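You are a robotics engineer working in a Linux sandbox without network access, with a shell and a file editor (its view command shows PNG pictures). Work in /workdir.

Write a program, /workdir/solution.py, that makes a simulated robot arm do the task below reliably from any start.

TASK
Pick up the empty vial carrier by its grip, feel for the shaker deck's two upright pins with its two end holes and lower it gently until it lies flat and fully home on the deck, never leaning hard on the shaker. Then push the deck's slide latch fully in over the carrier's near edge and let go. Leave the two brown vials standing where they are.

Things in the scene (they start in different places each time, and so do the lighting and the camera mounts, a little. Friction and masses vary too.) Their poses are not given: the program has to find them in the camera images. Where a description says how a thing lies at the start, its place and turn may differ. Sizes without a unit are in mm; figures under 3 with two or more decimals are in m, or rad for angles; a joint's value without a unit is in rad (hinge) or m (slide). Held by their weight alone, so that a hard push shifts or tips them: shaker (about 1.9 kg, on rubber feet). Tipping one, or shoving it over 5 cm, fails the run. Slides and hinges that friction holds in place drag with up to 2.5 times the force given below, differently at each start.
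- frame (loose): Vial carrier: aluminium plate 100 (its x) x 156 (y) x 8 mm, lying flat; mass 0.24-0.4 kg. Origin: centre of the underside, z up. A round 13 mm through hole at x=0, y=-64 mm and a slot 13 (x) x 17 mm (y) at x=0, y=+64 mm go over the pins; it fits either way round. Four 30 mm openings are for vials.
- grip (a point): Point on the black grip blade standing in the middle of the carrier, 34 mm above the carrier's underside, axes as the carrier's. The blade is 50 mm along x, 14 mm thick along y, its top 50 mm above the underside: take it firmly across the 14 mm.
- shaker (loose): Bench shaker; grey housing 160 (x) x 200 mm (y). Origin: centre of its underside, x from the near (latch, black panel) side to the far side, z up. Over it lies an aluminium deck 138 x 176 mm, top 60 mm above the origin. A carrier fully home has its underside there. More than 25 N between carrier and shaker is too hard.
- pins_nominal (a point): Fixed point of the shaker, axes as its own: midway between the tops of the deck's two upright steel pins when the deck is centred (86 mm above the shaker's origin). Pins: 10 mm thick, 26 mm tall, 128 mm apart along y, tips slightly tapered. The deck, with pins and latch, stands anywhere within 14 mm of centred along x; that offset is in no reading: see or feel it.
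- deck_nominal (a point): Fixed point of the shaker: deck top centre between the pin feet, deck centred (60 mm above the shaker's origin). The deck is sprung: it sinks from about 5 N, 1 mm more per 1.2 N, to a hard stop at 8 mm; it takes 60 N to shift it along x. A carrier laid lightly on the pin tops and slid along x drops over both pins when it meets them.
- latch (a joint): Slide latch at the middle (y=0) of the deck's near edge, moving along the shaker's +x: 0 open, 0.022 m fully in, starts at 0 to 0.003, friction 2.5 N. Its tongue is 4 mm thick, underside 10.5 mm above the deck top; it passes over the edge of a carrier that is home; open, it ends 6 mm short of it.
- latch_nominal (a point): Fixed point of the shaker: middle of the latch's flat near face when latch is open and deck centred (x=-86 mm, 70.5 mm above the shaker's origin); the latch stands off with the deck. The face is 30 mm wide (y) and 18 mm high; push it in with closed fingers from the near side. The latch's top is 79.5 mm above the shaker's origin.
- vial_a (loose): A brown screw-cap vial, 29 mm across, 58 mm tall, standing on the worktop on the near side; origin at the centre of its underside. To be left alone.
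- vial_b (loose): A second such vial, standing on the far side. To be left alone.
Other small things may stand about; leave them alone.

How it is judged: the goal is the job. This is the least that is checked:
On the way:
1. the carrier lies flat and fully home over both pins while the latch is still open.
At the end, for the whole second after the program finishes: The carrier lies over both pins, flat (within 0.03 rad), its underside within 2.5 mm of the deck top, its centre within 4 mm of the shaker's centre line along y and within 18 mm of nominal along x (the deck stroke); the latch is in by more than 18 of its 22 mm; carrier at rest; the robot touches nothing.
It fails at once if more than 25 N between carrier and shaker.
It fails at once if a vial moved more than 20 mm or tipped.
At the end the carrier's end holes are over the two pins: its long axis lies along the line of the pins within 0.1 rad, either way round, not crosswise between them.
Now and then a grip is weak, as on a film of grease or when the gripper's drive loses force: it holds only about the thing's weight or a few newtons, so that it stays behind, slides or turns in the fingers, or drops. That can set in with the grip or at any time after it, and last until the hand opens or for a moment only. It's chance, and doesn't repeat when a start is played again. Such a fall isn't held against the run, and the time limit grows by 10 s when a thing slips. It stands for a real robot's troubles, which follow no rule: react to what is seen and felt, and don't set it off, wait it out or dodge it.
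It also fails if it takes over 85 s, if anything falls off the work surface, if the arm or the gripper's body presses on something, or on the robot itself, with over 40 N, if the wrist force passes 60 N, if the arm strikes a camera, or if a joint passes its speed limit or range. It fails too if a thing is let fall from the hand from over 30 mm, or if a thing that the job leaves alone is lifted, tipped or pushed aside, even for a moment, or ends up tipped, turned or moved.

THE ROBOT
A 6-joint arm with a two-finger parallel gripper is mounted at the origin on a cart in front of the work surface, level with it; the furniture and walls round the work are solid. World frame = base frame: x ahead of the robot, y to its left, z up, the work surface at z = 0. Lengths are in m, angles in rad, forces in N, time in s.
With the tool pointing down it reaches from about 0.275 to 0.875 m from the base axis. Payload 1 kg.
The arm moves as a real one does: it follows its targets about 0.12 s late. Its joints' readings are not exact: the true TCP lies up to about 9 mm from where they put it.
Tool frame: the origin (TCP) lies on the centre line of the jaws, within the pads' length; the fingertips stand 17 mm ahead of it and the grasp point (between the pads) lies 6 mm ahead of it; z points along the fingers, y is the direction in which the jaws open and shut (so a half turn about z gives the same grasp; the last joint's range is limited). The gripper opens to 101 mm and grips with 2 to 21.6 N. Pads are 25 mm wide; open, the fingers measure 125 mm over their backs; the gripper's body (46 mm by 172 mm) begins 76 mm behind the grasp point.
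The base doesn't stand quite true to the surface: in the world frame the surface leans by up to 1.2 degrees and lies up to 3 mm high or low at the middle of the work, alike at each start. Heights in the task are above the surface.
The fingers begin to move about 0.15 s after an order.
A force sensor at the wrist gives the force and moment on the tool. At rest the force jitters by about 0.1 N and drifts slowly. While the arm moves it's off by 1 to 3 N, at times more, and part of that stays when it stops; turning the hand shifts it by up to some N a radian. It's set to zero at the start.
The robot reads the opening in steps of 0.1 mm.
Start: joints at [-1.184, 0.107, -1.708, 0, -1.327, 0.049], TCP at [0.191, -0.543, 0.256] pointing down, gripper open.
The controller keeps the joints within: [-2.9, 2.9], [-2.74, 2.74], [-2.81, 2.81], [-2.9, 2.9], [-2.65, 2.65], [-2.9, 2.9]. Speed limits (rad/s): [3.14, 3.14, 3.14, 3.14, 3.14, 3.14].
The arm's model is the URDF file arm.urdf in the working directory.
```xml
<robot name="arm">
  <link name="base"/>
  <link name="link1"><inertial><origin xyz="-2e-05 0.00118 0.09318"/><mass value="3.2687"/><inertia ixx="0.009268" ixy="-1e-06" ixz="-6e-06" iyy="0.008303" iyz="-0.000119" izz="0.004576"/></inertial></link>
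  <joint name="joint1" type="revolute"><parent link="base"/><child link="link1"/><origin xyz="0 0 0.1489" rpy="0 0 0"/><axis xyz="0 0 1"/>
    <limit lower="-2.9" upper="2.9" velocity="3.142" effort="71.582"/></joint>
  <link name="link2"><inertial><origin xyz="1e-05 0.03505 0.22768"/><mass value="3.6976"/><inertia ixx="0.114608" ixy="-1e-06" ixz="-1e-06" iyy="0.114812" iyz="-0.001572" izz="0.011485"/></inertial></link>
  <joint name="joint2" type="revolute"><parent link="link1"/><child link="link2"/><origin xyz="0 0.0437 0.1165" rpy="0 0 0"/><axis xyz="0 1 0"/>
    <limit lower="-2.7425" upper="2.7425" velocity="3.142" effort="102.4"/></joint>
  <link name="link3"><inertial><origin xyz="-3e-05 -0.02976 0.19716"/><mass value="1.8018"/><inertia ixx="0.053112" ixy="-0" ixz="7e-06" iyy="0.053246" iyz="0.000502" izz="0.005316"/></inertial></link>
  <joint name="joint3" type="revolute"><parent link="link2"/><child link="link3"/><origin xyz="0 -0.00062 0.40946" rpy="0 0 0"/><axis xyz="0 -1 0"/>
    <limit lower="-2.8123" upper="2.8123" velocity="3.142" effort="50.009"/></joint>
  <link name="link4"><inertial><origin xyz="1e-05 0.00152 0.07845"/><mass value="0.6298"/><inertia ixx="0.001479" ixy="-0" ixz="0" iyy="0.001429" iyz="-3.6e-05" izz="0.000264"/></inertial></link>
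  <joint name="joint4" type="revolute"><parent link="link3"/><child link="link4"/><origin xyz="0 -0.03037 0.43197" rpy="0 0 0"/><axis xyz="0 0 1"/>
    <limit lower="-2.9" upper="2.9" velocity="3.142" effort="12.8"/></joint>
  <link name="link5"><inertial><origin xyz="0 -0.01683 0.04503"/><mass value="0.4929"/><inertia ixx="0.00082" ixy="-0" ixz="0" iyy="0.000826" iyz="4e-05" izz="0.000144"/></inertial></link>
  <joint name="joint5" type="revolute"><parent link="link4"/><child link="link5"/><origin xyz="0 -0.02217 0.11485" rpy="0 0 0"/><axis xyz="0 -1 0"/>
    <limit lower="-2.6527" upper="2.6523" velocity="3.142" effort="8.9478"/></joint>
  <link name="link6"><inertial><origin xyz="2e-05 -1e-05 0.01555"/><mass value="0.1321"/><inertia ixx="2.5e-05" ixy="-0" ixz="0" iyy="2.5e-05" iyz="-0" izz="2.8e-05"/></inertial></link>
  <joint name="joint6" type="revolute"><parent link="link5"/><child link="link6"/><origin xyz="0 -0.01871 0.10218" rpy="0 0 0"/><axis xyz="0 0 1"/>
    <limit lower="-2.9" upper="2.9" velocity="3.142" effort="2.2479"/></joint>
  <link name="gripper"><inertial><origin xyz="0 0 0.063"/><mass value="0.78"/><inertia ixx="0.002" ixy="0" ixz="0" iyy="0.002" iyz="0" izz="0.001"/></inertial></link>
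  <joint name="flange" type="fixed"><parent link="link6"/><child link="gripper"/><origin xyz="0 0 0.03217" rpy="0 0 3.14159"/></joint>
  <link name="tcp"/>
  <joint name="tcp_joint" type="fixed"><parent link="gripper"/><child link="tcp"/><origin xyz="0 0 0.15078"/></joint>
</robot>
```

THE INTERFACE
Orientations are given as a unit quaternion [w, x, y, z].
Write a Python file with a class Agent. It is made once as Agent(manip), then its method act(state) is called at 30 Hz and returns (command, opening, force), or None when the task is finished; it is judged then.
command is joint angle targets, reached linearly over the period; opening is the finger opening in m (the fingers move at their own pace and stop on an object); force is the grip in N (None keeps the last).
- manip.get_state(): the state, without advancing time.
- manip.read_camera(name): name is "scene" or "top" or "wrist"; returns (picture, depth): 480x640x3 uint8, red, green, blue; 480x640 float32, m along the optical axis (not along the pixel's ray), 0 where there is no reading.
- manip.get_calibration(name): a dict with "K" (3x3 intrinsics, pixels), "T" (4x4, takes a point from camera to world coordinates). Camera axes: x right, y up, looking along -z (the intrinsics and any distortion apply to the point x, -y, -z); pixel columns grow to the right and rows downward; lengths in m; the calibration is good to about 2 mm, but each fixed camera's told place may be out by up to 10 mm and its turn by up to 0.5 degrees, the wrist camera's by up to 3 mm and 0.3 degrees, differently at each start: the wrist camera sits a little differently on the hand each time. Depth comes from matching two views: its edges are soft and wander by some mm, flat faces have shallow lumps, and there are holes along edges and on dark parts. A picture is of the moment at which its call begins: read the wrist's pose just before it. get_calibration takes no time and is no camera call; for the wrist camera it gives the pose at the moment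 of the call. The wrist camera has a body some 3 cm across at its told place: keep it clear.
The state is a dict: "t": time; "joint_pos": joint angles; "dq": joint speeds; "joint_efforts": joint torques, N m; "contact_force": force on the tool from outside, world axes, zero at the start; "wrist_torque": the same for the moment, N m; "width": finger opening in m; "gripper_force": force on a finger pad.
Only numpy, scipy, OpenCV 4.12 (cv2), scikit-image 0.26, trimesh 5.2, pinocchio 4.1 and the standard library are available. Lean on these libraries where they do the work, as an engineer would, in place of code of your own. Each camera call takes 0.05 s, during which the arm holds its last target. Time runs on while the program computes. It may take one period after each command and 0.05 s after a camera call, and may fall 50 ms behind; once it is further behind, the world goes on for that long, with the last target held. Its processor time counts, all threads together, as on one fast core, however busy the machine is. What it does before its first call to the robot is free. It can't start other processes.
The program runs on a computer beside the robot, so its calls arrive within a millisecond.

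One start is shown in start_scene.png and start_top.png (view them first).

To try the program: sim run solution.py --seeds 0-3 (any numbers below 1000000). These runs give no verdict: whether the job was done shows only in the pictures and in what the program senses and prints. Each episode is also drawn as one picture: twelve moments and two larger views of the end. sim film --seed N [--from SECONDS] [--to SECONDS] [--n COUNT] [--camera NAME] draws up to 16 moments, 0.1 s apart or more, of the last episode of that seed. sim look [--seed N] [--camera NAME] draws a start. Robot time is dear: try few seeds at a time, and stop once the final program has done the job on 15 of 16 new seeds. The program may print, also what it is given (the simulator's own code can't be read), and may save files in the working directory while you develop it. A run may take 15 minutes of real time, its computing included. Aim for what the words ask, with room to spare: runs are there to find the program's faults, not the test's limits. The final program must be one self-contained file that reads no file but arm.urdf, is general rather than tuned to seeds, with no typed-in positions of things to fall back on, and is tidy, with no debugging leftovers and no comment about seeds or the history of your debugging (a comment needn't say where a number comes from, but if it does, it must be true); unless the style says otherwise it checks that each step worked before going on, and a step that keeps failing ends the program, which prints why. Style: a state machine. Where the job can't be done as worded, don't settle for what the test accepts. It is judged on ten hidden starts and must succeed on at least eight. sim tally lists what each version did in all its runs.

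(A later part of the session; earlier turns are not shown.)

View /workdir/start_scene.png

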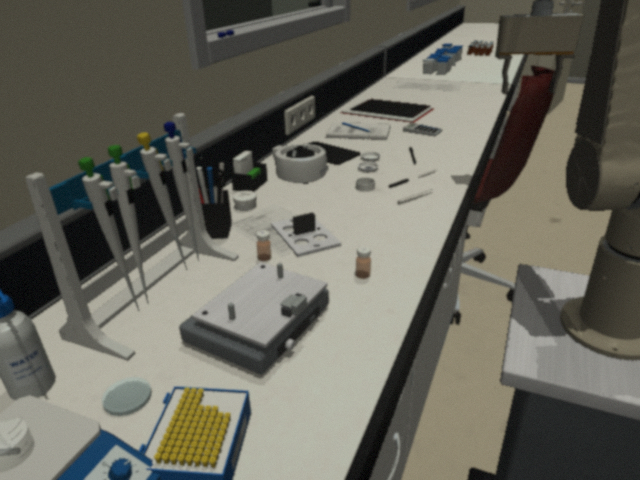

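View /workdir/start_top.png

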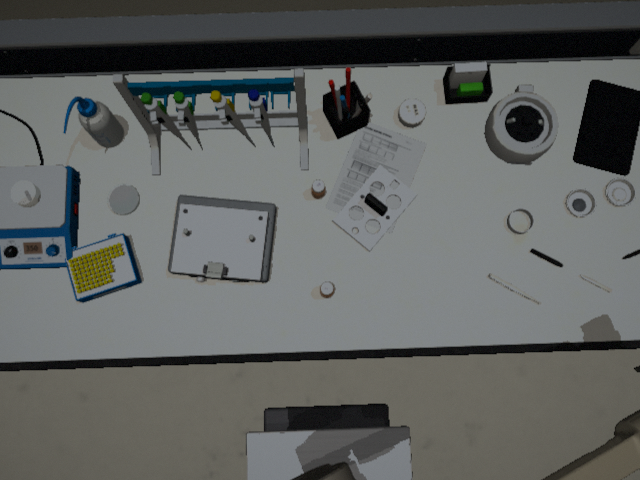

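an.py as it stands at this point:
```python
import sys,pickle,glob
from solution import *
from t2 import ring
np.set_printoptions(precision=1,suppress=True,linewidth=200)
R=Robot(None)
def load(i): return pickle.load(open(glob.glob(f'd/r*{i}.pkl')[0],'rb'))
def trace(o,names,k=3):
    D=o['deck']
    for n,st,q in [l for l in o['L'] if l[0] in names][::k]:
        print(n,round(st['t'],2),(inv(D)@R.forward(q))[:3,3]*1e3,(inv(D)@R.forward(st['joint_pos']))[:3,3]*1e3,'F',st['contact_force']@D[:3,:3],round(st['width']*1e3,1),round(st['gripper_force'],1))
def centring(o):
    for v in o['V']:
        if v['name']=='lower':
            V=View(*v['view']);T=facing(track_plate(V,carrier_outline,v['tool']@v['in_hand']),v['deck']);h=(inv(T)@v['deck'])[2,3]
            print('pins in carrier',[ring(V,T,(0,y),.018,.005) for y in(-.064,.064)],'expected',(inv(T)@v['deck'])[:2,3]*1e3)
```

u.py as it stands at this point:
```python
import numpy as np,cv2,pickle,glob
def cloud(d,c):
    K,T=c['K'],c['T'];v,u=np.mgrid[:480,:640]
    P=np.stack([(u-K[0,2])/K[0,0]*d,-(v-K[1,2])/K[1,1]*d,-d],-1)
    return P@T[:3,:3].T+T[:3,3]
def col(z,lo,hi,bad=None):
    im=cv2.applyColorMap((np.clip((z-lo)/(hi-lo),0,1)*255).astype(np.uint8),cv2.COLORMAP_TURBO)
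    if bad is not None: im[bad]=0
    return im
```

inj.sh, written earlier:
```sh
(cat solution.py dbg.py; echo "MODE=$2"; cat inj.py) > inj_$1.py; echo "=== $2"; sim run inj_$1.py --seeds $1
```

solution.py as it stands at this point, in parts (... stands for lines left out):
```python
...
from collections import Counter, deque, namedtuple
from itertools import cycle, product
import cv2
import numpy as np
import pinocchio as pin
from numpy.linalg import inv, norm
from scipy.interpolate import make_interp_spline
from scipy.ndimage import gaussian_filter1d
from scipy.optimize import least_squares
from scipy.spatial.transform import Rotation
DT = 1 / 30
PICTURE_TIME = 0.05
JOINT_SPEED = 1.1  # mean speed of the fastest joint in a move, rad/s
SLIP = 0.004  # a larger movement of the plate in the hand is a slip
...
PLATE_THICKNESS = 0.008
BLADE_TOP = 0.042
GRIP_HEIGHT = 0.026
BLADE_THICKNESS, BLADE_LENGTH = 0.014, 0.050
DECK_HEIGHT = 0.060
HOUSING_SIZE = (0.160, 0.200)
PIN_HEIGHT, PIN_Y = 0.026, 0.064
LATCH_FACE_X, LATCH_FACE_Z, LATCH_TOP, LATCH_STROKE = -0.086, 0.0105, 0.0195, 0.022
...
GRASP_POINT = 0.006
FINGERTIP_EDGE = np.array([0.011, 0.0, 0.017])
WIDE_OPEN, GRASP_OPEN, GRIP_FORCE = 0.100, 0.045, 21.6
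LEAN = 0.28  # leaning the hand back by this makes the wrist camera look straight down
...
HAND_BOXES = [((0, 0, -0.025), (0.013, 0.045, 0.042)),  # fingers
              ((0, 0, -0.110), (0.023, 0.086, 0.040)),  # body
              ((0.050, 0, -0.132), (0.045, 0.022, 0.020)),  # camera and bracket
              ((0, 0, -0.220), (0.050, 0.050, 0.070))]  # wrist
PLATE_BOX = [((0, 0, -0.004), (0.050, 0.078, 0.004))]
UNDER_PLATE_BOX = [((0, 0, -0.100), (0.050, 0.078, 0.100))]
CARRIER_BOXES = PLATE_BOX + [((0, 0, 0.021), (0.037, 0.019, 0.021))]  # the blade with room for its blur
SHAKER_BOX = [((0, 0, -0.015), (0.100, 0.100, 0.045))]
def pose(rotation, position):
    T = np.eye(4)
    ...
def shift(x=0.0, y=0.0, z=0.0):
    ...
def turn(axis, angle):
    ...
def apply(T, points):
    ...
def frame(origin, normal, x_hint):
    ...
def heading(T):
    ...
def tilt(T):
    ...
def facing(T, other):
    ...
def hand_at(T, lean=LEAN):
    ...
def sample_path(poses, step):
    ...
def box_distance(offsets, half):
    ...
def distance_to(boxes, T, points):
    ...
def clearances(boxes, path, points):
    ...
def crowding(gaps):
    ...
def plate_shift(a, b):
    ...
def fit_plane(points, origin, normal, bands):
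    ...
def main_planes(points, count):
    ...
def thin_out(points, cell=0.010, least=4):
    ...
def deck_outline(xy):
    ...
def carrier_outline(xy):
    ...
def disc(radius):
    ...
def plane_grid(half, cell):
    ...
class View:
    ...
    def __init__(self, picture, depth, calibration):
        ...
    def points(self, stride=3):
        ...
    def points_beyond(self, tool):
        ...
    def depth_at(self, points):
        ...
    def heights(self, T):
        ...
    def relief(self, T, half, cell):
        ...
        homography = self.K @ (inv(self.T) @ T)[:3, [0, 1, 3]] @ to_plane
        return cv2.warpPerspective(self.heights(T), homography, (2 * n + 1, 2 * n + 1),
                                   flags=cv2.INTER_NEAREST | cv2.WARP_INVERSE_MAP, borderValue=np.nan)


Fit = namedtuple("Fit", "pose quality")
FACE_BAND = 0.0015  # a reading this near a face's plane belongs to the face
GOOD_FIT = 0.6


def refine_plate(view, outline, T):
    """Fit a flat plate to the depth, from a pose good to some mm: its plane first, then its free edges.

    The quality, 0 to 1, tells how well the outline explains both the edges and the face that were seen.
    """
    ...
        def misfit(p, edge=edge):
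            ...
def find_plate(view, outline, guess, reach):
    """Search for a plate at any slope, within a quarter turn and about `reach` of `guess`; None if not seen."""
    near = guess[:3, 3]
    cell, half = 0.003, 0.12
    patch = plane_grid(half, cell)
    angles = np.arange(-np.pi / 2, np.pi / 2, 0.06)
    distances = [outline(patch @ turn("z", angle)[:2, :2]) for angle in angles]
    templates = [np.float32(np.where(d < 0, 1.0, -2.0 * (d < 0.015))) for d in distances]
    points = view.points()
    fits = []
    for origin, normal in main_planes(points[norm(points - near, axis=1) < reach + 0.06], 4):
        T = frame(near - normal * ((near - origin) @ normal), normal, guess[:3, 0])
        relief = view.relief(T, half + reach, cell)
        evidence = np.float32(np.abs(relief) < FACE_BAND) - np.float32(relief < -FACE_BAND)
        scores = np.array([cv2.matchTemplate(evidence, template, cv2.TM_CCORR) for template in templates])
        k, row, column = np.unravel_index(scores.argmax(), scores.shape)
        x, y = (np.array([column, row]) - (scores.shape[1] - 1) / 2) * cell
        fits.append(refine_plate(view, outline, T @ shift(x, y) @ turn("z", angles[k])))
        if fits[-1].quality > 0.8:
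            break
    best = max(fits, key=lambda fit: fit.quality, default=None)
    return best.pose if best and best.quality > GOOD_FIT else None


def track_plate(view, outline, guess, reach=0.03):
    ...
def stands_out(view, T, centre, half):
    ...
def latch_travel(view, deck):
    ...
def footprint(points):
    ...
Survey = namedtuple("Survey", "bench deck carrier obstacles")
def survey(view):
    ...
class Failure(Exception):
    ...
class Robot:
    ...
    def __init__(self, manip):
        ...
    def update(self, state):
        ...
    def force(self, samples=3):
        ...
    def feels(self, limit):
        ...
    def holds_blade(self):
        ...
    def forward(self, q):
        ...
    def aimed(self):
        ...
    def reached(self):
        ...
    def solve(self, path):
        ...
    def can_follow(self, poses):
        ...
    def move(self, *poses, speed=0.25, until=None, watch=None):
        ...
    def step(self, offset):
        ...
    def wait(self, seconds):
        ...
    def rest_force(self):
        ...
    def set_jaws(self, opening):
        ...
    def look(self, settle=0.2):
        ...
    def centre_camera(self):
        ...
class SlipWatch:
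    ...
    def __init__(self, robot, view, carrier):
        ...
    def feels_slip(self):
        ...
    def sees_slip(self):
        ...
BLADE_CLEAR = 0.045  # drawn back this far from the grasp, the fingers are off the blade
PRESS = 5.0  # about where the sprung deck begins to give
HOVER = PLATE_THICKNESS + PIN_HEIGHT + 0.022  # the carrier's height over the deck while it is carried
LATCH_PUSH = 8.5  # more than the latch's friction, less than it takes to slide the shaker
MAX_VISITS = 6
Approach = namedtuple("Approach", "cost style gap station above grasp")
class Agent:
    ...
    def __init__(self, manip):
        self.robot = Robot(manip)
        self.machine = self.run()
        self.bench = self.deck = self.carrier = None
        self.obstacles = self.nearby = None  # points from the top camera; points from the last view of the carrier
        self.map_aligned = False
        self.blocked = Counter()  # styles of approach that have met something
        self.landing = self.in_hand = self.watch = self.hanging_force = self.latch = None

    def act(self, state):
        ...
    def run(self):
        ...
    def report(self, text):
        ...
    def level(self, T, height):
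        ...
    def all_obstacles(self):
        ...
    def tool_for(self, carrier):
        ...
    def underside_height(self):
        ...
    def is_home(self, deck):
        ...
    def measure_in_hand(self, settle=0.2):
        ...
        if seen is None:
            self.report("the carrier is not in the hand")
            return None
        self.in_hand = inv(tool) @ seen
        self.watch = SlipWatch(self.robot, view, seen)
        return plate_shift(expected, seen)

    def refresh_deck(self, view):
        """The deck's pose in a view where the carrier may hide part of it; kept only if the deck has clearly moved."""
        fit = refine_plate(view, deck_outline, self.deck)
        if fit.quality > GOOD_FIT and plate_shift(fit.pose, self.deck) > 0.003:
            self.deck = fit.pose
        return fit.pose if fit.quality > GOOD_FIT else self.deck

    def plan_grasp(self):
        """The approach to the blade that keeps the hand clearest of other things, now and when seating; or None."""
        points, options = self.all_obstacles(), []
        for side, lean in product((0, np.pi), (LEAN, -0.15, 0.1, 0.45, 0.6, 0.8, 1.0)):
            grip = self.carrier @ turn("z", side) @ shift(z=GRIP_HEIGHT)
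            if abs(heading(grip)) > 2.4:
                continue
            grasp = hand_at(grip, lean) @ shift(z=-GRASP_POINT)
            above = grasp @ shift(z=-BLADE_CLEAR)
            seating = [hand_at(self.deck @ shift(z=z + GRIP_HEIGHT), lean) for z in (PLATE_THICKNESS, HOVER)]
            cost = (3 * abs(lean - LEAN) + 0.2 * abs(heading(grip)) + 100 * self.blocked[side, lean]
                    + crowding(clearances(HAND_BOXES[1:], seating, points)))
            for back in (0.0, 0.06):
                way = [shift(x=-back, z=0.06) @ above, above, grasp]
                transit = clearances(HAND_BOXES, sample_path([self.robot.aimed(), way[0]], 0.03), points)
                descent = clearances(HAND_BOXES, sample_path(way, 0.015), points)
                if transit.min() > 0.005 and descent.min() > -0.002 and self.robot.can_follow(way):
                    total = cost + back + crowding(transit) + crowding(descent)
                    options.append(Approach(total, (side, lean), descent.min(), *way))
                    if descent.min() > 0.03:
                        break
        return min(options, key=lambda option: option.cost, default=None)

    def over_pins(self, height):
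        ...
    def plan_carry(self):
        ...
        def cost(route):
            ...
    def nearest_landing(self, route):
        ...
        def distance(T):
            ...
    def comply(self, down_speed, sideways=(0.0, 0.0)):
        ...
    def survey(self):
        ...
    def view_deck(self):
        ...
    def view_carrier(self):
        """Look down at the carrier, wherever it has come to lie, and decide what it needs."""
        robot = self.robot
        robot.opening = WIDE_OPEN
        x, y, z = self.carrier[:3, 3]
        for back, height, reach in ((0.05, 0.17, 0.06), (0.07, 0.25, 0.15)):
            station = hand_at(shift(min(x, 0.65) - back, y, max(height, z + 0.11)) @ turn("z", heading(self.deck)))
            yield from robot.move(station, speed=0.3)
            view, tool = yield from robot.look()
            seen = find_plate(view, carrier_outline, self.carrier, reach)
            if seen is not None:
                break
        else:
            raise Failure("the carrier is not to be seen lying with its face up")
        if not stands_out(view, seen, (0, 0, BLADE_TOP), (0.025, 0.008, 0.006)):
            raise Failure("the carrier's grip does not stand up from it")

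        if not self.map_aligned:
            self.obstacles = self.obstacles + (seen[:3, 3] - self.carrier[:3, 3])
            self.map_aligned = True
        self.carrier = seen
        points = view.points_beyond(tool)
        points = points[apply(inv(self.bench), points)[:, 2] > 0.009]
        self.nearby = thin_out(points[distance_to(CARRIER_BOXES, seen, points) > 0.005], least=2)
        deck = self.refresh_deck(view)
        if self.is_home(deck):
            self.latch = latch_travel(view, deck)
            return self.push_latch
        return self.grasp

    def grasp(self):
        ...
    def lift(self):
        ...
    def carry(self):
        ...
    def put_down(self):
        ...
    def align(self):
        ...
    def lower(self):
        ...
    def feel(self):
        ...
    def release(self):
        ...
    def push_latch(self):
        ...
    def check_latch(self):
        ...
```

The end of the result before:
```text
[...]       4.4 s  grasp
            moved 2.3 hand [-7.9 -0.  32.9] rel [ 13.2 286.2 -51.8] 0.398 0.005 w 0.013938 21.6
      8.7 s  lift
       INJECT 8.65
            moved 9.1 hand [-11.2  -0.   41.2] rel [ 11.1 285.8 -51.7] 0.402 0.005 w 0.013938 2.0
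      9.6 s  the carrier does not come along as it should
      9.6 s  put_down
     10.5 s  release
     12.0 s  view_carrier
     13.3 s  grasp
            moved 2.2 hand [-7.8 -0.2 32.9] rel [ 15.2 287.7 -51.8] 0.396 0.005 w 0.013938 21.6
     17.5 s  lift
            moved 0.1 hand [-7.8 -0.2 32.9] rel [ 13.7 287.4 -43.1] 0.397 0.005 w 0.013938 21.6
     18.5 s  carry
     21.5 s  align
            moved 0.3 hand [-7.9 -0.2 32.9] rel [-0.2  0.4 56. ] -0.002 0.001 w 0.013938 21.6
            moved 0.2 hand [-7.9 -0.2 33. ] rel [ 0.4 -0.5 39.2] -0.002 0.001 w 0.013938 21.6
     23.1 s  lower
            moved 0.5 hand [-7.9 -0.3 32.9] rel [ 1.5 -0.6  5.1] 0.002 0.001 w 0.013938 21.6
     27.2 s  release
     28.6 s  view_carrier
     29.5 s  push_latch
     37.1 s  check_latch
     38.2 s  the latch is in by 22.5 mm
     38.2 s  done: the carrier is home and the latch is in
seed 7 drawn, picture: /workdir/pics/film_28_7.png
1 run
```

```bash
cd /workdir; python3 -c "
from an import *
o=load('46309751')
for v in o['V']:print(v['name'],round(v['t'],1),v['deck'][:3,3]*1e3,round(heading(v['deck']),4))
o['L']=[l for l in o['L'] if 41<l[1]['t']<44.3 or 10.4<l[1]['t']<11.2 or 31.8<l[1]['t']<32.6];trace(o,['carry','lift'],2)
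"
```

```text
survey 0.0 [554.4 197.1  72.3] 0.1089
view_deck 3.5 [554.4 197.1  72.3] 0.1089
view_carrier 5.9 [561.  198.9  68.7] 0.1047
grasp 9.7 [561.  198.9  68.7] 0.1047
lift 10.7 [561.  198.9  68.7] 0.1047
carry 11.2 [561.  198.9  68.7] 0.1047
view_carrier 14.9 [561.  198.9  68.7] 0.1047
grasp 18.8 [561.  198.9  68.7] 0.1047
lift 19.8 [561.  198.9  68.7] 0.1047
carry 21.9 [561.  198.9  68.7] 0.1047
view_carrier 27.1 [561.  198.9  68.7] 0.1047
grasp 30.9 [562.4 194.   68.4] 0.1089
lift 31.9 [562.4 194.   68.4] 0.1089
carry 32.7 [562.4 194.   68.4] 0.1089
view_carrier 36.5 [562.4 194.   68.4] 0.1089
grasp 40.3 [562.4 194.   68.4] 0.1089
lift 41.3 [562.4 194.   68.4] 0.1089
align 44.4 [562.4 194.   68.4] 0.1089
align 45.4 [562.4 194.   68.4] 0.1089
lower 46.9 [562.4 194.   68.4] 0.1089
lower 51.4 [562.4 194.   68.4] 0.1089
view_carrier 54.5 [562.4 194.   68.4] 0.1089
check_latch 63.0 [561.1 198.5  68.9] 0.1029
lift 10.43 [ -78.4 -448.5  -10. ] [ -79.1 -447.6  -12. ] F [ 2.5  0.3 -2.9] 13.9 21.6
lift 10.49 [ -78.4 -448.5  -10. ] [ -79.1 -447.7  -11.2] F [ 2.2 -0.  -3.2] 13.9 21.6
lift 10.56 [ -78.4 -448.5  -10. ] [ -79.1 -447.6  -11. ] F [ 2.3  0.  -3.3] 13.9 21.6
lift 10.62 [ -78.4 -448.5  -10. ] [ -79.1 -447.6  -10.9] F [ 2.4  0.1 -3.2] 13.9 21.6
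carry 10.69 [ -78.4 -448.5  -10. ] [ -78.9 -447.9  -10.6] F [ 2.1  0.7 -2.3] 13.9 21.6
carry 10.9 [ -78.4 -448.5  -10. ] [ -77.3 -449.    -8.7] F [ 2.4  0.1 -1.6] 13.8 21.6
carry 10.97 [ -78.4 -448.4  -10. ] [ -77.3 -449.    -8.7] F [ 2.3 -0.  -1.7] 13.8 21.6
carry 11.03 [ -78.5 -448.4  -10. ] [ -77.3 -449.    -8.7] F [ 2.4 -0.1 -1.6] 13.8 21.6
carry 11.15 [ -78.5 -448.4  -10. ] [ -77.3 -449.    -8.7] F [ 2.5  0.2 -1.6] 13.8 21.6
lift 31.82 [ -40.7 -240.   -10.4] [ -41.6 -239.6  -11.2] F [ 3.   0.2 -3.2] 13.9 21.6
lift 31.89 [ -40.7 -240.   -10.4] [ -41.5 -239.7  -11.1] F [ 2.8  0.1 -3.5] 13.9 21.6
carry 32.1 [ -40.7 -240.   -10.4] [ -40.9 -239.9  -10.6] F [ 2.8  0.1 -3.4] 13.9 21.6
carry 32.17 [ -40.7 -240.   -10.4] [ -40.9 -240.   -10.5] F [ 2.7  0.  -3.3] 13.9 21.6
carry 32.23 [ -41.1 -240.   -10.4] [ -40.9 -240.   -10.5] F [ 2.8  0.2 -3.3] 13.9 21.6
carry 32.35 [ -42.6 -239.8  -10.4] [ -40.2 -240.1   -9.8] F [ 3.1  0.1 -2. ] 13.9 21.6
carry 32.42 [ -45.2 -239.5  -10.3] [ -40.8 -240.1  -10.1] F [ 2.9 -0.2 -3.7] 13.9 21.6
carry 32.48 [ -49.4 -239.1  -10.3] [ -41.7 -240.1   -9.7] F [ 2.7  0.1 -3.4] 13.9 21.6
carry 32.55 [ -54.2 -238.6  -10. ] [ -43.3 -239.9   -9. ] F [ 3.4 -0.  -3.2] 13.9 21.6
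lift 41.07 [ -50.4 -239.7  -10.3] [ -51.3 -239.3  -11.7] F [ 2.7  0.1 -2.8] 13.9 21.6
lift 41.13 [ -50.4 -239.7  -10.3] [ -51.3 -239.3  -11.2] F [ 2.7  0.2 -3.2] 13.9 21.6
lift 41.2 [ -50.4 -239.7  -10.3] [ -51.3 -239.3  -11.1] F [ 2.6  0.1 -3.3] 13.9 21.6
lift 41.27 [ -50.4 -239.7  -10.3] [ -51.2 -239.4  -11. ] F [ 2.7  0.1 -3.4] 13.9 21.6
carry 41.48 [ -50.4 -239.7  -10.3] [ -50.6 -239.6  -10.5] F [ 2.8  0.  -3.4] 13.9 21.6
carry 41.54 [ -50.4 -239.7  -10.3] [ -50.6 -239.6  -10.4] F [ 2.6  0.2 -3.5] 13.9 21.6
carry 41.61 [ -50.6 -239.6  -10.2] [ -50.6 -239.6  -10.4] F [ 2.7 -0.1 -3.5] 13.9 21.6
carry 41.73 [ -51.4 -239.5   -9.2] [ -50.6 -239.7  -10.3] F [ 2.6  0.1 -3.4] 13.9 21.6
carry 41.79 [ -52.7 -239.3   -7.2] [ -50.5 -239.7  -10. ] F [ 2.7  0.2 -3.6] 13.9 21.6
carry 41.86 [ -54.6 -239.1   -3.5] [ -50.9 -239.6   -8.9] F [ 3.1 -0.1 -3.5] 13.9 21.6
carry 41.92 [ -59.7 -238.6    6.9] [ -51.6 -239.5   -6.7] F [ 3.3 -0.3 -3.3] 13.9 21.6
carry 42.04 [ -63.6 -238.2   14.8] [ -56.2 -238.9    0.4] F [ 2.2  0.8 -3.1] 13.9 21.6
carry 42.11 [ -68.  -237.7   23.9] [ -58.6 -238.8    5.7] F [ 3.5 -0.3 -4.9] 13.9 21.6
carry 42.17 [ -75.1 -237.    38.4] [ -63.6 -238.2   13.5] F [ 2.1  0.6 -3.7] 13.9 21.6
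carry 42.29 [ -82.8 -236.1   54.4] [ -72.  -237.5   31.1] F [ 1.5 -0.4 -2.7] 13.9 21.6
carry 42.36 [ -88.2 -234.7   66.3] [ -74.3 -236.8   41.1] F [ 5.4  0.5 -3.8] 13.9 21.6
carry 42.42 [ -91.7 -231.7   76.8] [ -82.4 -236.5   52.5] F [ 1.4 -0.2 -2.7] 13.9 21.6
carry 42.49 [ -87.9 -218.6   87.4] [ -87.2 -234.5   64.2] F [ 3.2 -0.1 -3. ] 13.9 21.6
carry 42.61 [ -80.3 -206.9   89.1] [ -90.3 -228.3   83.2] F [ 1.7  0.3 -1.5] 13.9 21.6
carry 42.67 [ -71.  -193.6   89.4] [ -87.5 -222.1   87.5] F [ 2.9 -1.9 -2.3] 13.9 21.6
carry 42.74 [ -57.4 -174.8   89.2] [ -83.  -209.6   88.6] F [ 1.7 -0.1 -2.7] 13.9 21.6
carry 42.86 [ -44.  -155.7   89. ] [ -66.2 -186.    89.2] F [ 3.2  1.4 -3.8] 13.9 21.6
carry 42.92 [ -34.8 -141.9   88.8] [ -57.9 -174.2   89.7] F [ 1.7 -1.7 -3.4] 13.9 21.6
carry 42.99 [ -26.9 -127.8   88.6] [ -47.9 -160.4   88.5] F [ 4.2  0.4 -3.7] 13.9 21.6
carry 43.06 [ -17.7 -102.3   88.4] [ -38.9 -145.3   88. ] F [ 3.7  1.3 -3.9] 13.9 21.6
carry 43.17 [-14.6 -87.9  88.4] [ -24.1 -119.4   87.8] F [ 4.8  3.7 -3.2] 13.9 21.6
carry 43.24 [-12.1 -74.1  88.3] [ -21.  -108.2   87.9] F [ 1.2 -1.7 -2.7] 13.9 21.6
carry 43.31 [ -9.1 -56.6  88.3] [-16.7 -91.7  86.9] F [ 4.3  0.9 -3.6] 13.9 21.6
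carry 43.42 [ -6.5 -41.2  88.3] [-12.2 -67.2  86.9] F [ 2.8  0.  -4.1] 13.9 21.6
carry 43.49 [ -4.8 -31.5  88.3] [-10.6 -55.8  87.1] F [ 2.1 -0.6 -3.4] 13.9 21.6
carry 43.56 [ -3.4 -23.1  88.3] [ -8.5 -45.4  86.8] F [ 3.  -0.6 -3.8] 13.9 21.6
carry 43.62 [ -1.6 -12.3  88.3] [ -6.9 -33.8  86.6] F [ 2.6  1.4 -3.3] 13.9 21.6
carry 43.74 [-1.  -8.4 88.2] [ -4.  -19.5  86.6] F [ 3.5  2.  -3.5] 13.9 21.6
carry 43.81 [-0.6 -6.1 88.2] [ -3.5 -14.9  87. ] F [ 2.1 -0.  -2.9] 13.9 21.6
carry 43.88 [-0.4 -4.9 88.2] [ -2.  -10.   87.1] F [ 3.   0.6 -3.3] 13.9 21.6
carry 43.99 [-0.3 -4.6 88.2] [-0.9 -6.1 87.8] F [ 2.9  0.3 -3. ] 13.9 21.6
carry 44.06 [-0.3 -4.6 88.2] [-0.6 -5.3 87.9] F [ 2.9  0.4 -3.1] 13.9 21.6
carry 44.12 [-0.3 -4.6 88.2] [-0.7 -5.1 87.9] F [ 2.7  0.1 -3.1] 13.9 21.6
```

```bash
cd /workdir; python3 - <<'E'
s=open('p2.py').read()
def rep(a,b,new):
    global s
    i=s.index(a);j=s.index(b,i);s=s[:i]+new+s[j:]
def sub(a,b):
    global s
    assert a in s,a
    s=s.replace(a,b)
rep("    def refresh_deck","    def plan_grasp",'''    def refresh_deck(self, view):
        """The deck's pose in a view where the carrier may hide part of it. It is kept if the deck has clearly moved.

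        Views from aside are not used: the arm's readings err differently there than over the pins.
        """
        if norm((view.T - self.deck)[:2, 3]) > 0.07:
            return self.deck
        fit = refine_plate(view, deck_outline, self.deck)
        if fit.quality < GOOD_FIT:
            return self.deck
        if plate_shift(fit.pose, self.deck) > 0.003:
            self.deck = fit.pose
        return fit.pose

    def travel(self, goal):
        """Move the empty hand to `goal`, drawing back first if that keeps it clearer of things."""
        start, points = self.robot.aimed(), self.all_obstacles()
        ways = [start, goal], [start, shift(x=-0.07, z=0.05) @ start, goal]
        way = min(ways, key=lambda way: crowding(clearances(HAND_BOXES, sample_path(way, 0.02), points)) + 0.3 * len(way))
        yield from self.robot.move(*way[1:], speed=0.3)

''')
sub("yield from robot.move(station, speed=0.3)","yield from self.travel(station)")
sub("        self.obstacles = self.nearby = None  # points from the top camera; points from the last view of the carrier\n","        self.obstacles = None  # points from the top camera\n        self.nearby = np.empty((0, 3))  # points from the last view of the carrier\n")
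open('p2.py','w').write(s)
E
cat p1.py p2.py > solution.py; sed -i 's/o\[0\],.022,o/o[0],.04,o/' inj.py; sh inj.sh 0 "('drop',.16)"; sh inj.sh 6 "('drop',.07)"; sh inj.sh 1 "('drop',.035)"; sim tally | tail -7
```

```text
=== ('drop',.16)
seed 0: ran (19.7 s, 1.08 s of it while the program computed)
  peaks (forces smoothed over 0.04 s; joint_speed as a share of its limit): {'wrist_N': 4.33, 'joint_speed': 0.57}
  printed:
      0.0 s  survey
      0.0 s  view_deck
    ID 62379609 camoff 1.1 [0.602 0.211] [ 0.603 -0.135] 0.99
      3.6 s  view_carrier
      5.7 s  grasp
            moved 3.8 hand [-10.6  -0.5  31.5] rel [  59.8 -347.5  -50.9] 1.176 0.011 w 0.013938 21.6
     10.7 s  lift
            moved 0.1 hand [-10.6  -0.5  31.5] rel [  58.6 -347.2  -41.8] 1.176 0.012 w 0.013938 21.6
     11.7 s  carry
       INJECT 14.5917
     14.8 s  the grip is giving way
     14.9 s  the carrier is not in the hand
     14.9 s  release
     16.2 s  view_carrier
     18.2 s  gave up in view_carrier: the carrier is not to be seen lying with its face up
seed 0 drawn, picture: /workdir/pics/film_29_0.png
1 run
=== ('drop',.07)
seed 6: ran (42.28 s, 1.49 s of it while the program computed)
  peaks (forces smoothed over 0.04 s; joint_speed as a share of its limit): {'wrist_N': 10.89, 'joint_speed': 0.57}
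  printed:
      0.0 s  survey
      0.0 s  view_deck
    ID 13577491 camoff 1.0 [0.544 0.083] [ 0.493 -0.186] 1.45
      3.2 s  view_carrier
      5.0 s  grasp
            moved 3.0 hand [-9.7 -0.5 32.3] rel [ -34.3 -279.8  -53. ] 1.504 0.01 w 0.013938 21.6
     10.3 s  lift
            moved 0.2 hand [-9.7 -0.5 32.3] rel [ -35.2 -279.2  -43.6] 1.503 0.01 w 0.013938 21.6
     11.3 s  carry
       INJECT 14.575
     14.7 s  the grip is giving way
     14.9 s  the carrier is not in the hand
     14.9 s  release
     16.3 s  view_carrier
     17.2 s  grasp
            moved 1.5 hand [-7.8 -0.7 31.9] rel [  5.5 -15.7  23.7] 0.056 0.215 w 0.013938 21.6
     21.2 s  lift
            moved 0.1 hand [-7.8 -0.6 31.9] rel [  5.  -16.5  57.3] 0.055 0.216 w 0.013938 21.6
     22.7 s  carry
     24.3 s  align
            moved 0.4 hand [-7.8 -0.3 31.9] rel [ 0.3 -0.2 56.4] 0.002 0.0 w 0.013938 21.6
            moved 0.2 hand [-7.7 -0.4 32. ] rel [-0.   0.  38.7] -0.001 0.001 w 0.013938 21.6
     25.9 s  lower
            moved 0.4 hand [-7.8 -0.3 31.9] rel [1.3 0.2 5.4] -0.001 0.001 w 0.013938 21.6
     29.9 s  release
     31.4 s  view_carrier
     32.2 s  push_latch
     39.7 s  check_latch
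     40.8 s  the latch is in by 21.4 mm
     40.8 s  done: the carrier is home and the latch is in
seed 6 drawn, picture: /workdir/pics/film_30_6.png
1 run
=== ('drop',.035)
seed 1: ran (19.31 s, 1.14 s of it while the program computed)
  peaks (forces smoothed over 0.04 s; joint_speed as a share of its limit): {'wrist_N': 4.67, 'joint_speed': 0.57}
  printed:
      0.0 s  survey
      0.0 s  view_deck
    ID 07428038 camoff -1.9 [ 0.538 -0.085] [0.583 0.235] 1.67
      2.8 s  view_carrier
      4.7 s  grasp
            moved 2.1 hand [-9.2 -0.4 31.3] rel [110.4 309.2 -52.5] 1.464 0.007 w 0.013938 21.6
     10.0 s  lift
            moved 0.2 hand [-9.1 -0.3 31.3] rel [109.  308.9 -43.5] 1.462 0.006 w 0.013938 21.6
     11.0 s  carry
       INJECT 14.0667
     14.3 s  the grip is giving way
     14.4 s  the carrier is not in the hand
     14.4 s  release
     15.8 s  view_carrier
     17.8 s  gave up in view_carrier: the carrier is not to be seen lying with its face up
seed 1 drawn, picture: /workdir/pics/film_31_1.png
1 run
version 9, inj_8.py: 1 runs, on seeds 8; peak wrist force 11 N, highest fall 0 mm, largest shift of a thing to be left alone 0 mm
version 10, inj_3.py: 1 runs, on seeds 3; peak wrist force 10 N, highest fall 0 mm, largest shift of a thing to be left alone 0 mm
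version 11, inj_7.py: 1 runs, on seeds 7; peak wrist force 10 N, highest fall 0 mm, largest shift of a thing to be left alone 0 mm
version 12, inj_0.py: 1 runs, on seeds 0; peak wrist force 4 N, highest fall 38 mm, largest shift of a thing to be left alone 0 mm
version 13, inj_6.py: 1 runs, on seeds 6; peak wrist force 11 N, highest fall 16 mm, largest shift of a thing to be left alone 0 mm
version 14, inj_1.py: 1 runs, on seeds 1; peak wrist force 5 N, highest fall 13 mm, largest shift of a thing to be left alone 43 mm
The program as it stands hasn't run.
```

```bash
cd /workdir; python3 -c "
from an import *
from u import col
r=[]
for i in('62379609','07428038'):
  o=load(i);x=[]
  for v in o['V'][-3:]:
    V=View(*v['view']);x.append(V.picture[...,::-1])
  r.append(np.hstack(x))
cv2.imwrite('m.png',np.vstack(r))
"; sim film --seed 1 --from 14.1 --to 16.5 --n 12 --camera scene
```

View /workdir/m.png

View /workdir/pics/part_4_1.png

```text
picture: /workdir/pics/part_4_1.png
```

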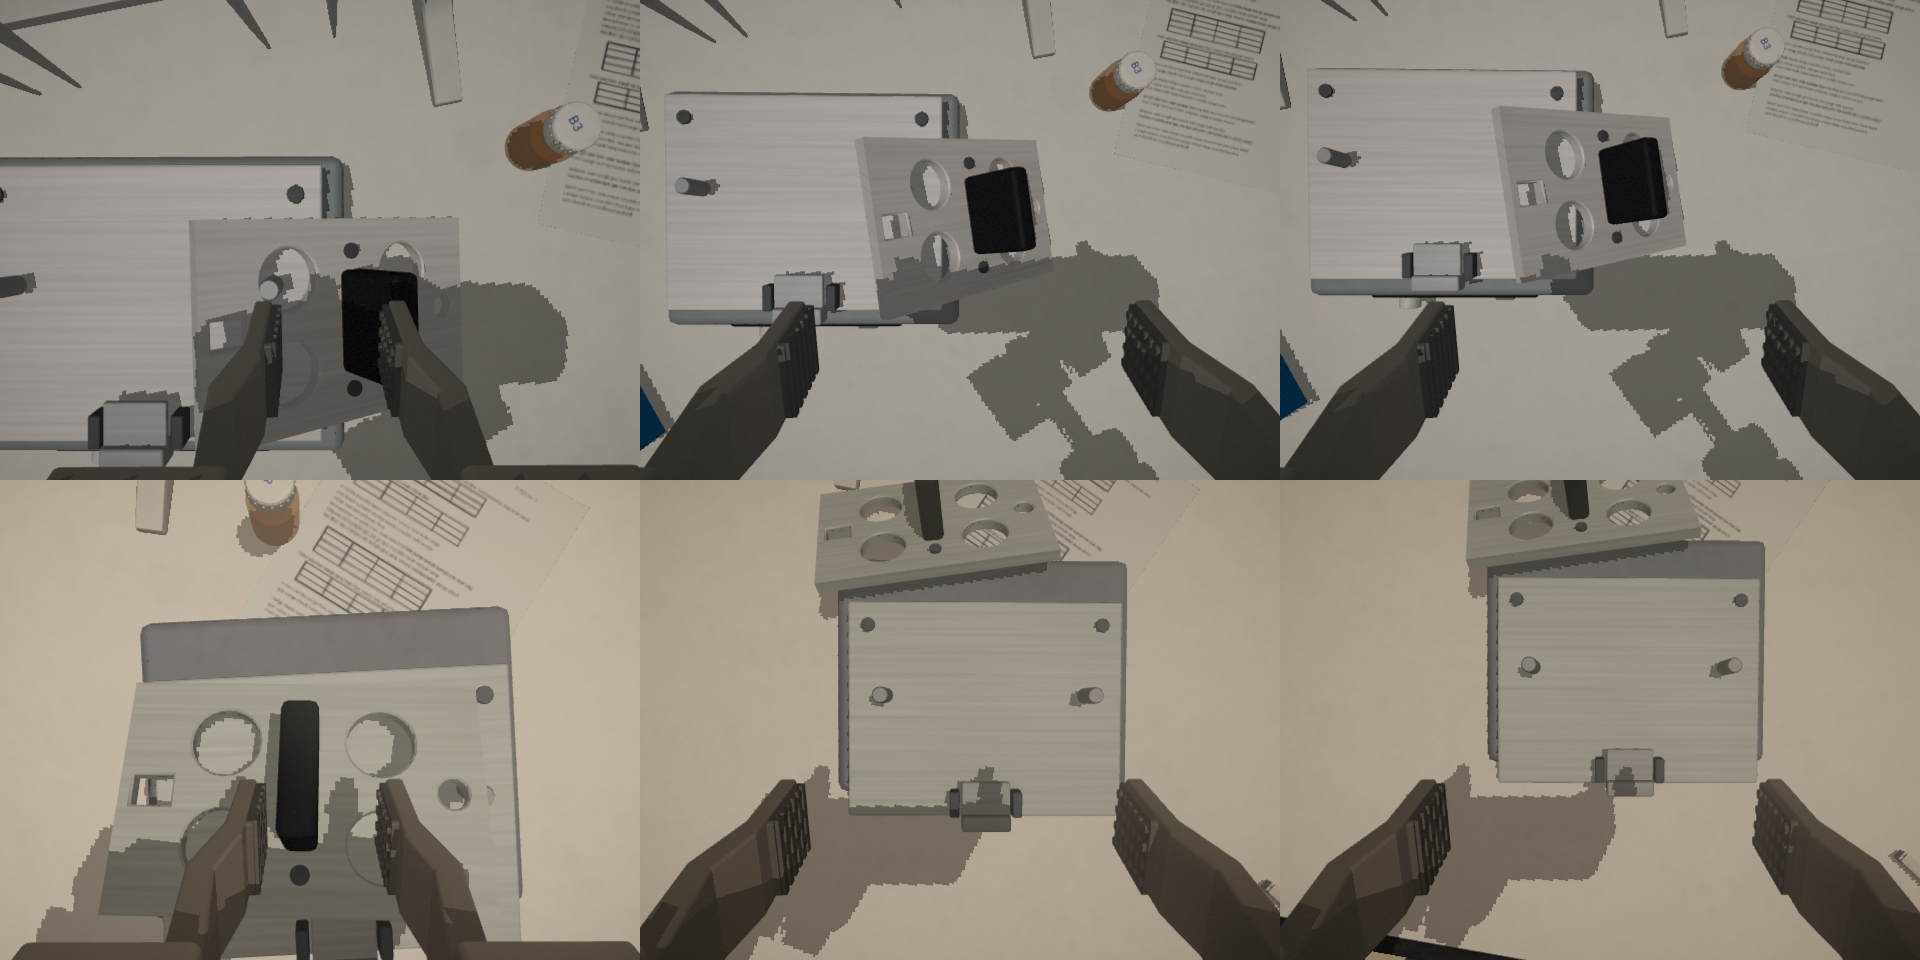

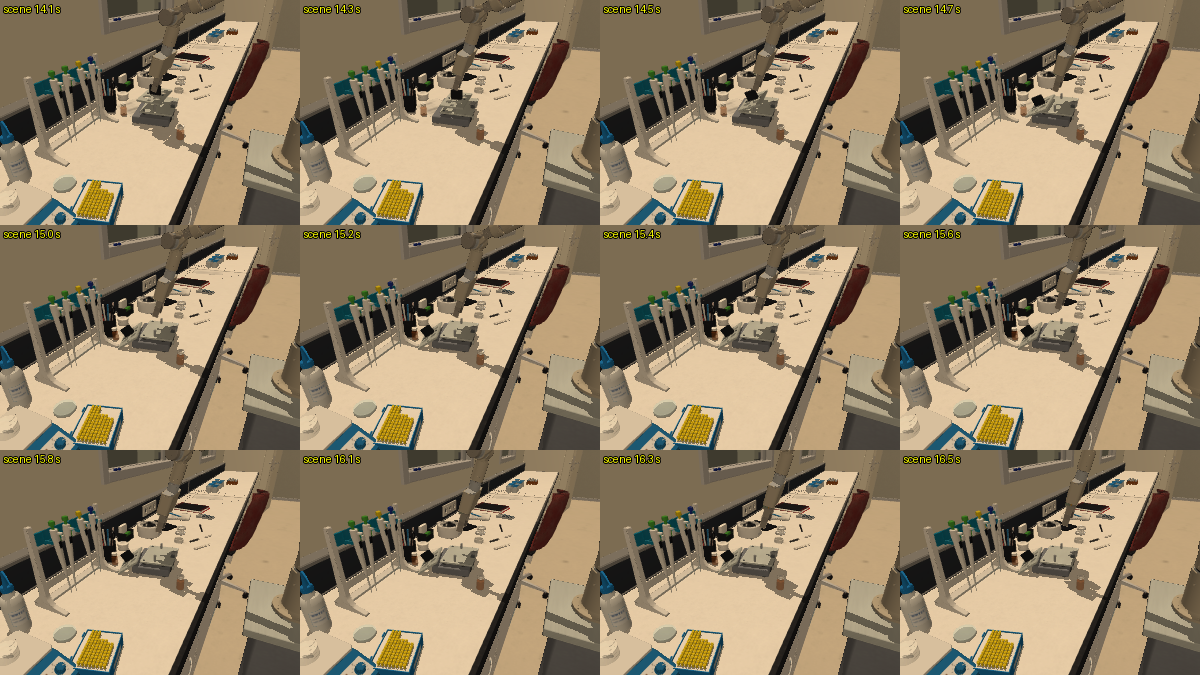

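```bash
cd /workdir; cat > t4.py <<'E'
from an import *
import solution as S,time
rp=S.refine_plate
def r2(v,o,T):
    f=rp(v,o,T);print('   tilt',round(tilt(T),2),T[:3,3]*1e3,'->',f.pose[:3,3]*1e3,round(heading(f.pose),2),round(f.quality,2));return f
S.refine_plate=r2
for i,ks in(('62379609',(-2,-1)),('07428038',(-2,)),('13577491',(6,))):
  o=load(i)
  for k in ks:
    v=o['V'][k];V=View(*v['view']);print(i,v['name'],v['carrier'][:3,3]*1e3)
    for reach in(.08,.15):t=time.time();print(reach,S.find_plate(V,carrier_outline,v['carrier'],reach) is not None,round(time.time()-t,2))
E
OMP_NUM_THREADS=1 python3 t4.py
```

```text
62379609 view_carrier [576.9 121.8 130.8]
   tilt 0.03 [575.8 111.2  68.3] -> [575.8 111.2  69.7] -1.65 0.0
   tilt 0.77 [569.1 108.   68.4] -> [570.4 107.   67.6] -0.06 0.5
   tilt 0.79 [572.5 112.1  69.2] -> [572.5 112.2  69.3] -1.79 0.0
   tilt 1.0 [574.1  91.3 155.7] -> [574.1  91.3 155.7] -1.79 0.0
0.08 False 0.31
   tilt 0.03 [714.5 250.5  13.4] -> [714.5 250.5  13.5] -0.15 0.0
   tilt 0.03 [588.9  -7.5  66.1] -> [588.9  -7.5  66. ] -1.77 0.0
   tilt 0.77 [569.2 108.   68.4] -> [570.4 107.   67.6] -0.06 0.49
   tilt 1.01 [627.9 171.2 113.9] -> [625.3 171.7 112. ] -1.82 0.0
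0.15 False 0.21
62379609 view_carrier [576.9 121.8 130.8]
   tilt 0.03 [575.9 111.4  68.1] -> [575.9 111.4  69.2] -1.59 0.0
   tilt 0.77 [568.9 106.   66.3] -> [570.3 107.1  67.8] -0.06 0.44
   tilt 0.11 [575.3  97.4  78.9] -> [575.3  97.4  78.9] 0.09 0.0
   tilt 0.78 [572.8 110.7  70.6] -> [572.8 111.4  71.4] -1.79 0.0
0.08 False 0.32
   tilt 0.03 [712.8 195.8  12.4] -> [712.8 195.8  12.5] 1.29 0.0
   tilt 0.03 [569.7 -28.1  65.5] -> [569.7 -28.1  62.9] -1.77 0.0
   tilt 0.77 [569.  105.8  66.4] -> [570.3 107.1  67.8] -0.06 0.44
   tilt 1.0 [626.4 167.3 118. ] -> [622.5 168.1 115.1] -1.77 0.0
0.15 False 0.21
07428038 view_carrier [545.7 -93.9 125.7]
   tilt 0.02 [519.8 -69.2  62. ] -> [518.7 -69.2  62. ] 1.74 0.12
   tilt 0.12 [479.7 -68.9  60.1] -> [479.7 -68.9  61.2] 1.69 0.0
   tilt 0.61 [593.3 -12.4  76.6] -> [593.6 -12.3  76.5] -2.2 0.01
   tilt 0.23 [ 562.3 -129.    58.1] -> [ 561.4 -127.2   61.5] -2.9 0.0
0.08 False 0.36
   tilt 0.03 [519.9 -69.1  62. ] -> [518.6 -69.2  62. ] 1.74 0.12
   tilt 0.02 [634.5 -57.6   3.7] -> [634.4 -57.6   4.9] 1.93 0.0
   tilt 0.14 [564.7  59.2  47.8] -> [564.7  59.2  47.8] 1.69 0.0
   tilt 0.66 [655.  -47.7  41.9] -> [655.1 -46.8  42.5] -2.82 0.66
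0.15 True 0.24
13577491 view_carrier [552.1  61.  130.9]
   tilt 0.2 [547.6  66.2  93.8] -> [549.   67.2  93.7] -0.0 0.75
   tilt 0.03 [542.3  26.6  68.8] -> [542.3  26.6  68.7] -1.63 0.0
   tilt 0.09 [609.4 127.9  53.1] -> [614.2 127.1  52.3] -1.63 0.0
   tilt 0.15 [549.4  66.6  85.2] -> [549.   67.   93.4] -0.0 0.77
0.08 True 0.38
   tilt 0.03 [663.1  68.7  11.5] -> [663.1  68.7  11.5] -0.07 0.0
   tilt 0.21 [547.9  65.9  93.6] -> [549.   67.2  93.7] -0.0 0.75
   tilt 0.13 [579.  -89.2  51.9] -> [579.  -89.2  51.9] -1.63 0.0
   tilt 0.03 [542.3  26.7  68.4] -> [542.3  26.7  68.7] -1.63 0.0
0.15 True 0.22
```

```bash
cd /workdir; python3 - <<'E'
def rep(a,b,new):
    global s
    i=s.index(a);j=s.index(b,i);s=s[:i]+new+s[j:]
def sub(a,b):
    global s
    assert a in s,a
    s=s.replace(a,b)
s=open('p1.py').read()
sub("GOOD_FIT = 0.6\n","GOOD_FIT, FAIR_FIT = 0.6, 0.33  # a plate seen aslant fits only fairly\n")
sub("best and best.quality > GOOD_FIT","best and best.quality > FAIR_FIT")
sub("reach + 0.06], 4)","reach + 0.06], 5)")
sub("quality > 0.8:","quality > 0.7:")
open('p1.py','w').write(s)
s=open('p2.py').read()
rep("        for back, height, reach in","        else:\n            raise Failure(\"the carrier is not to be seen",'''        for back, height in ((0.05, max(0.17, z + 0.08)), (0.04, 0.32)):
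            yield from self.travel(hand_at(shift(min(x, 0.65) - back, y, height) @ turn("z", heading(self.deck))))
            view, tool = yield from robot.look()
            searches = (find_plate(view, carrier_outline, self.carrier, reach) for reach in (0.07, 0.18))
            seen = next((T for T in searches if T is not None), None)
            if seen is not None:
                break
''')
open('p2.py','w').write(s)
E
cat p1.py p2.py > solution.py; sh inj.sh 0 "('drop',.16)"; sh inj.sh 2 "('drop',.13)"; sim tally | tail -3
```

```text
=== ('drop',.16)
seed 0: ran (18.72 s, 1.02 s of it while the program computed)
  peaks (forces smoothed over 0.04 s; joint_speed as a share of its limit): {'wrist_N': 4.33, 'joint_speed': 0.57}
  printed:
      0.0 s  survey
      0.0 s  view_deck
    ID 15412555 camoff 1.1 [0.602 0.211] [ 0.603 -0.135] 0.99
      3.6 s  view_carrier
      5.7 s  grasp
            moved 3.8 hand [-10.6  -0.5  31.5] rel [  60.5 -347.4  -50.9] 1.177 0.011 w 0.013938 21.6
     10.7 s  lift
            moved 0.2 hand [-10.5  -0.5  31.6] rel [  59.3 -346.9  -41.8] 1.176 0.012 w 0.013938 21.6
     11.6 s  carry
       INJECT 14.5083
     14.7 s  the grip is giving way
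     14.8 s  the carrier is not in the hand
     14.8 s  release
     16.1 s  view_carrier
     16.9 s  grasp
     16.9 s  gave up in grasp: there is no clear way to the carrier's grip
seed 0 drawn, picture: /workdir/pics/film_32_0.png
1 run
=== ('drop',.13)
seed 2: ran (43.23 s, 1.53 s of it while the program computed)
  peaks (forces smoothed over 0.04 s; joint_speed as a share of its limit): {'wrist_N': 10.7, 'joint_speed': 0.55}
  printed:
      0.0 s  survey
      0.0 s  view_deck
    ID 38883526 camoff 0.4 [0.566 0.158] [ 0.646 -0.111] 1.79
      3.5 s  view_carrier
      5.2 s  grasp
            moved 3.5 hand [-10.4  -0.2  31.5] rel [ 118.2 -252.8  -53.6] -1.198 0.003 w 0.013938 21.6
     10.2 s  lift
            moved 0.1 hand [-10.4  -0.2  31.5] rel [ 116.9 -253.2  -44.7] -1.199 0.006 w 0.013938 21.6
     11.2 s  carry
       INJECT 13.3417
     13.5 s  the grip is giving way
     13.6 s  the carrier is not in the hand
     13.6 s  release
     15.0 s  view_carrier
     15.9 s  grasp
            moved 2.2 hand [-7.2 -0.2 32.9] rel [ 102.9 -227.6  -53.3] -0.063 0.004 w 0.013938 21.6
     21.4 s  lift
            moved 0.2 hand [-7.2 -0.2 32.9] rel [ 101.7 -227.5  -44.4] -0.065 0.003 w 0.013938 21.6
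     22.4 s  carry
     25.3 s  align
            moved 0.1 hand [-7.2 -0.3 32.9] rel [ 0.  -0.2 56. ] -0.0 0.0 w 0.013938 21.6
            moved 0.3 hand [-7.2 -0.1 32.9] rel [ 0.3  0.2 39.3] -0.002 0.0 w 0.013938 21.6
     26.9 s  lower
            moved 0.3 hand [-7.3 -0.1 32.9] rel [1.1 0.6 5.7] -0.002 0.0 w 0.013938 21.6
     31.0 s  release
     32.4 s  view_carrier
     33.3 s  push_latch
     40.7 s  check_latch
     41.8 s  the latch is in by 22.2 mm
     41.8 s  done: the carrier is home and the latch is in
seed 2 drawn, picture: /workdir/pics/film_33_2.png
1 run
version 15, inj_0.py: 1 runs, on seeds 0; peak wrist force 4 N, highest fall 31 mm, largest shift of a thing to be left alone 0 mm
version 16, inj_2.py: 1 runs, on seeds 2; peak wrist force 11 N, highest fall 17 mm, largest shift of a thing to be left alone 63 mm
The program as it stands hasn't run.
```

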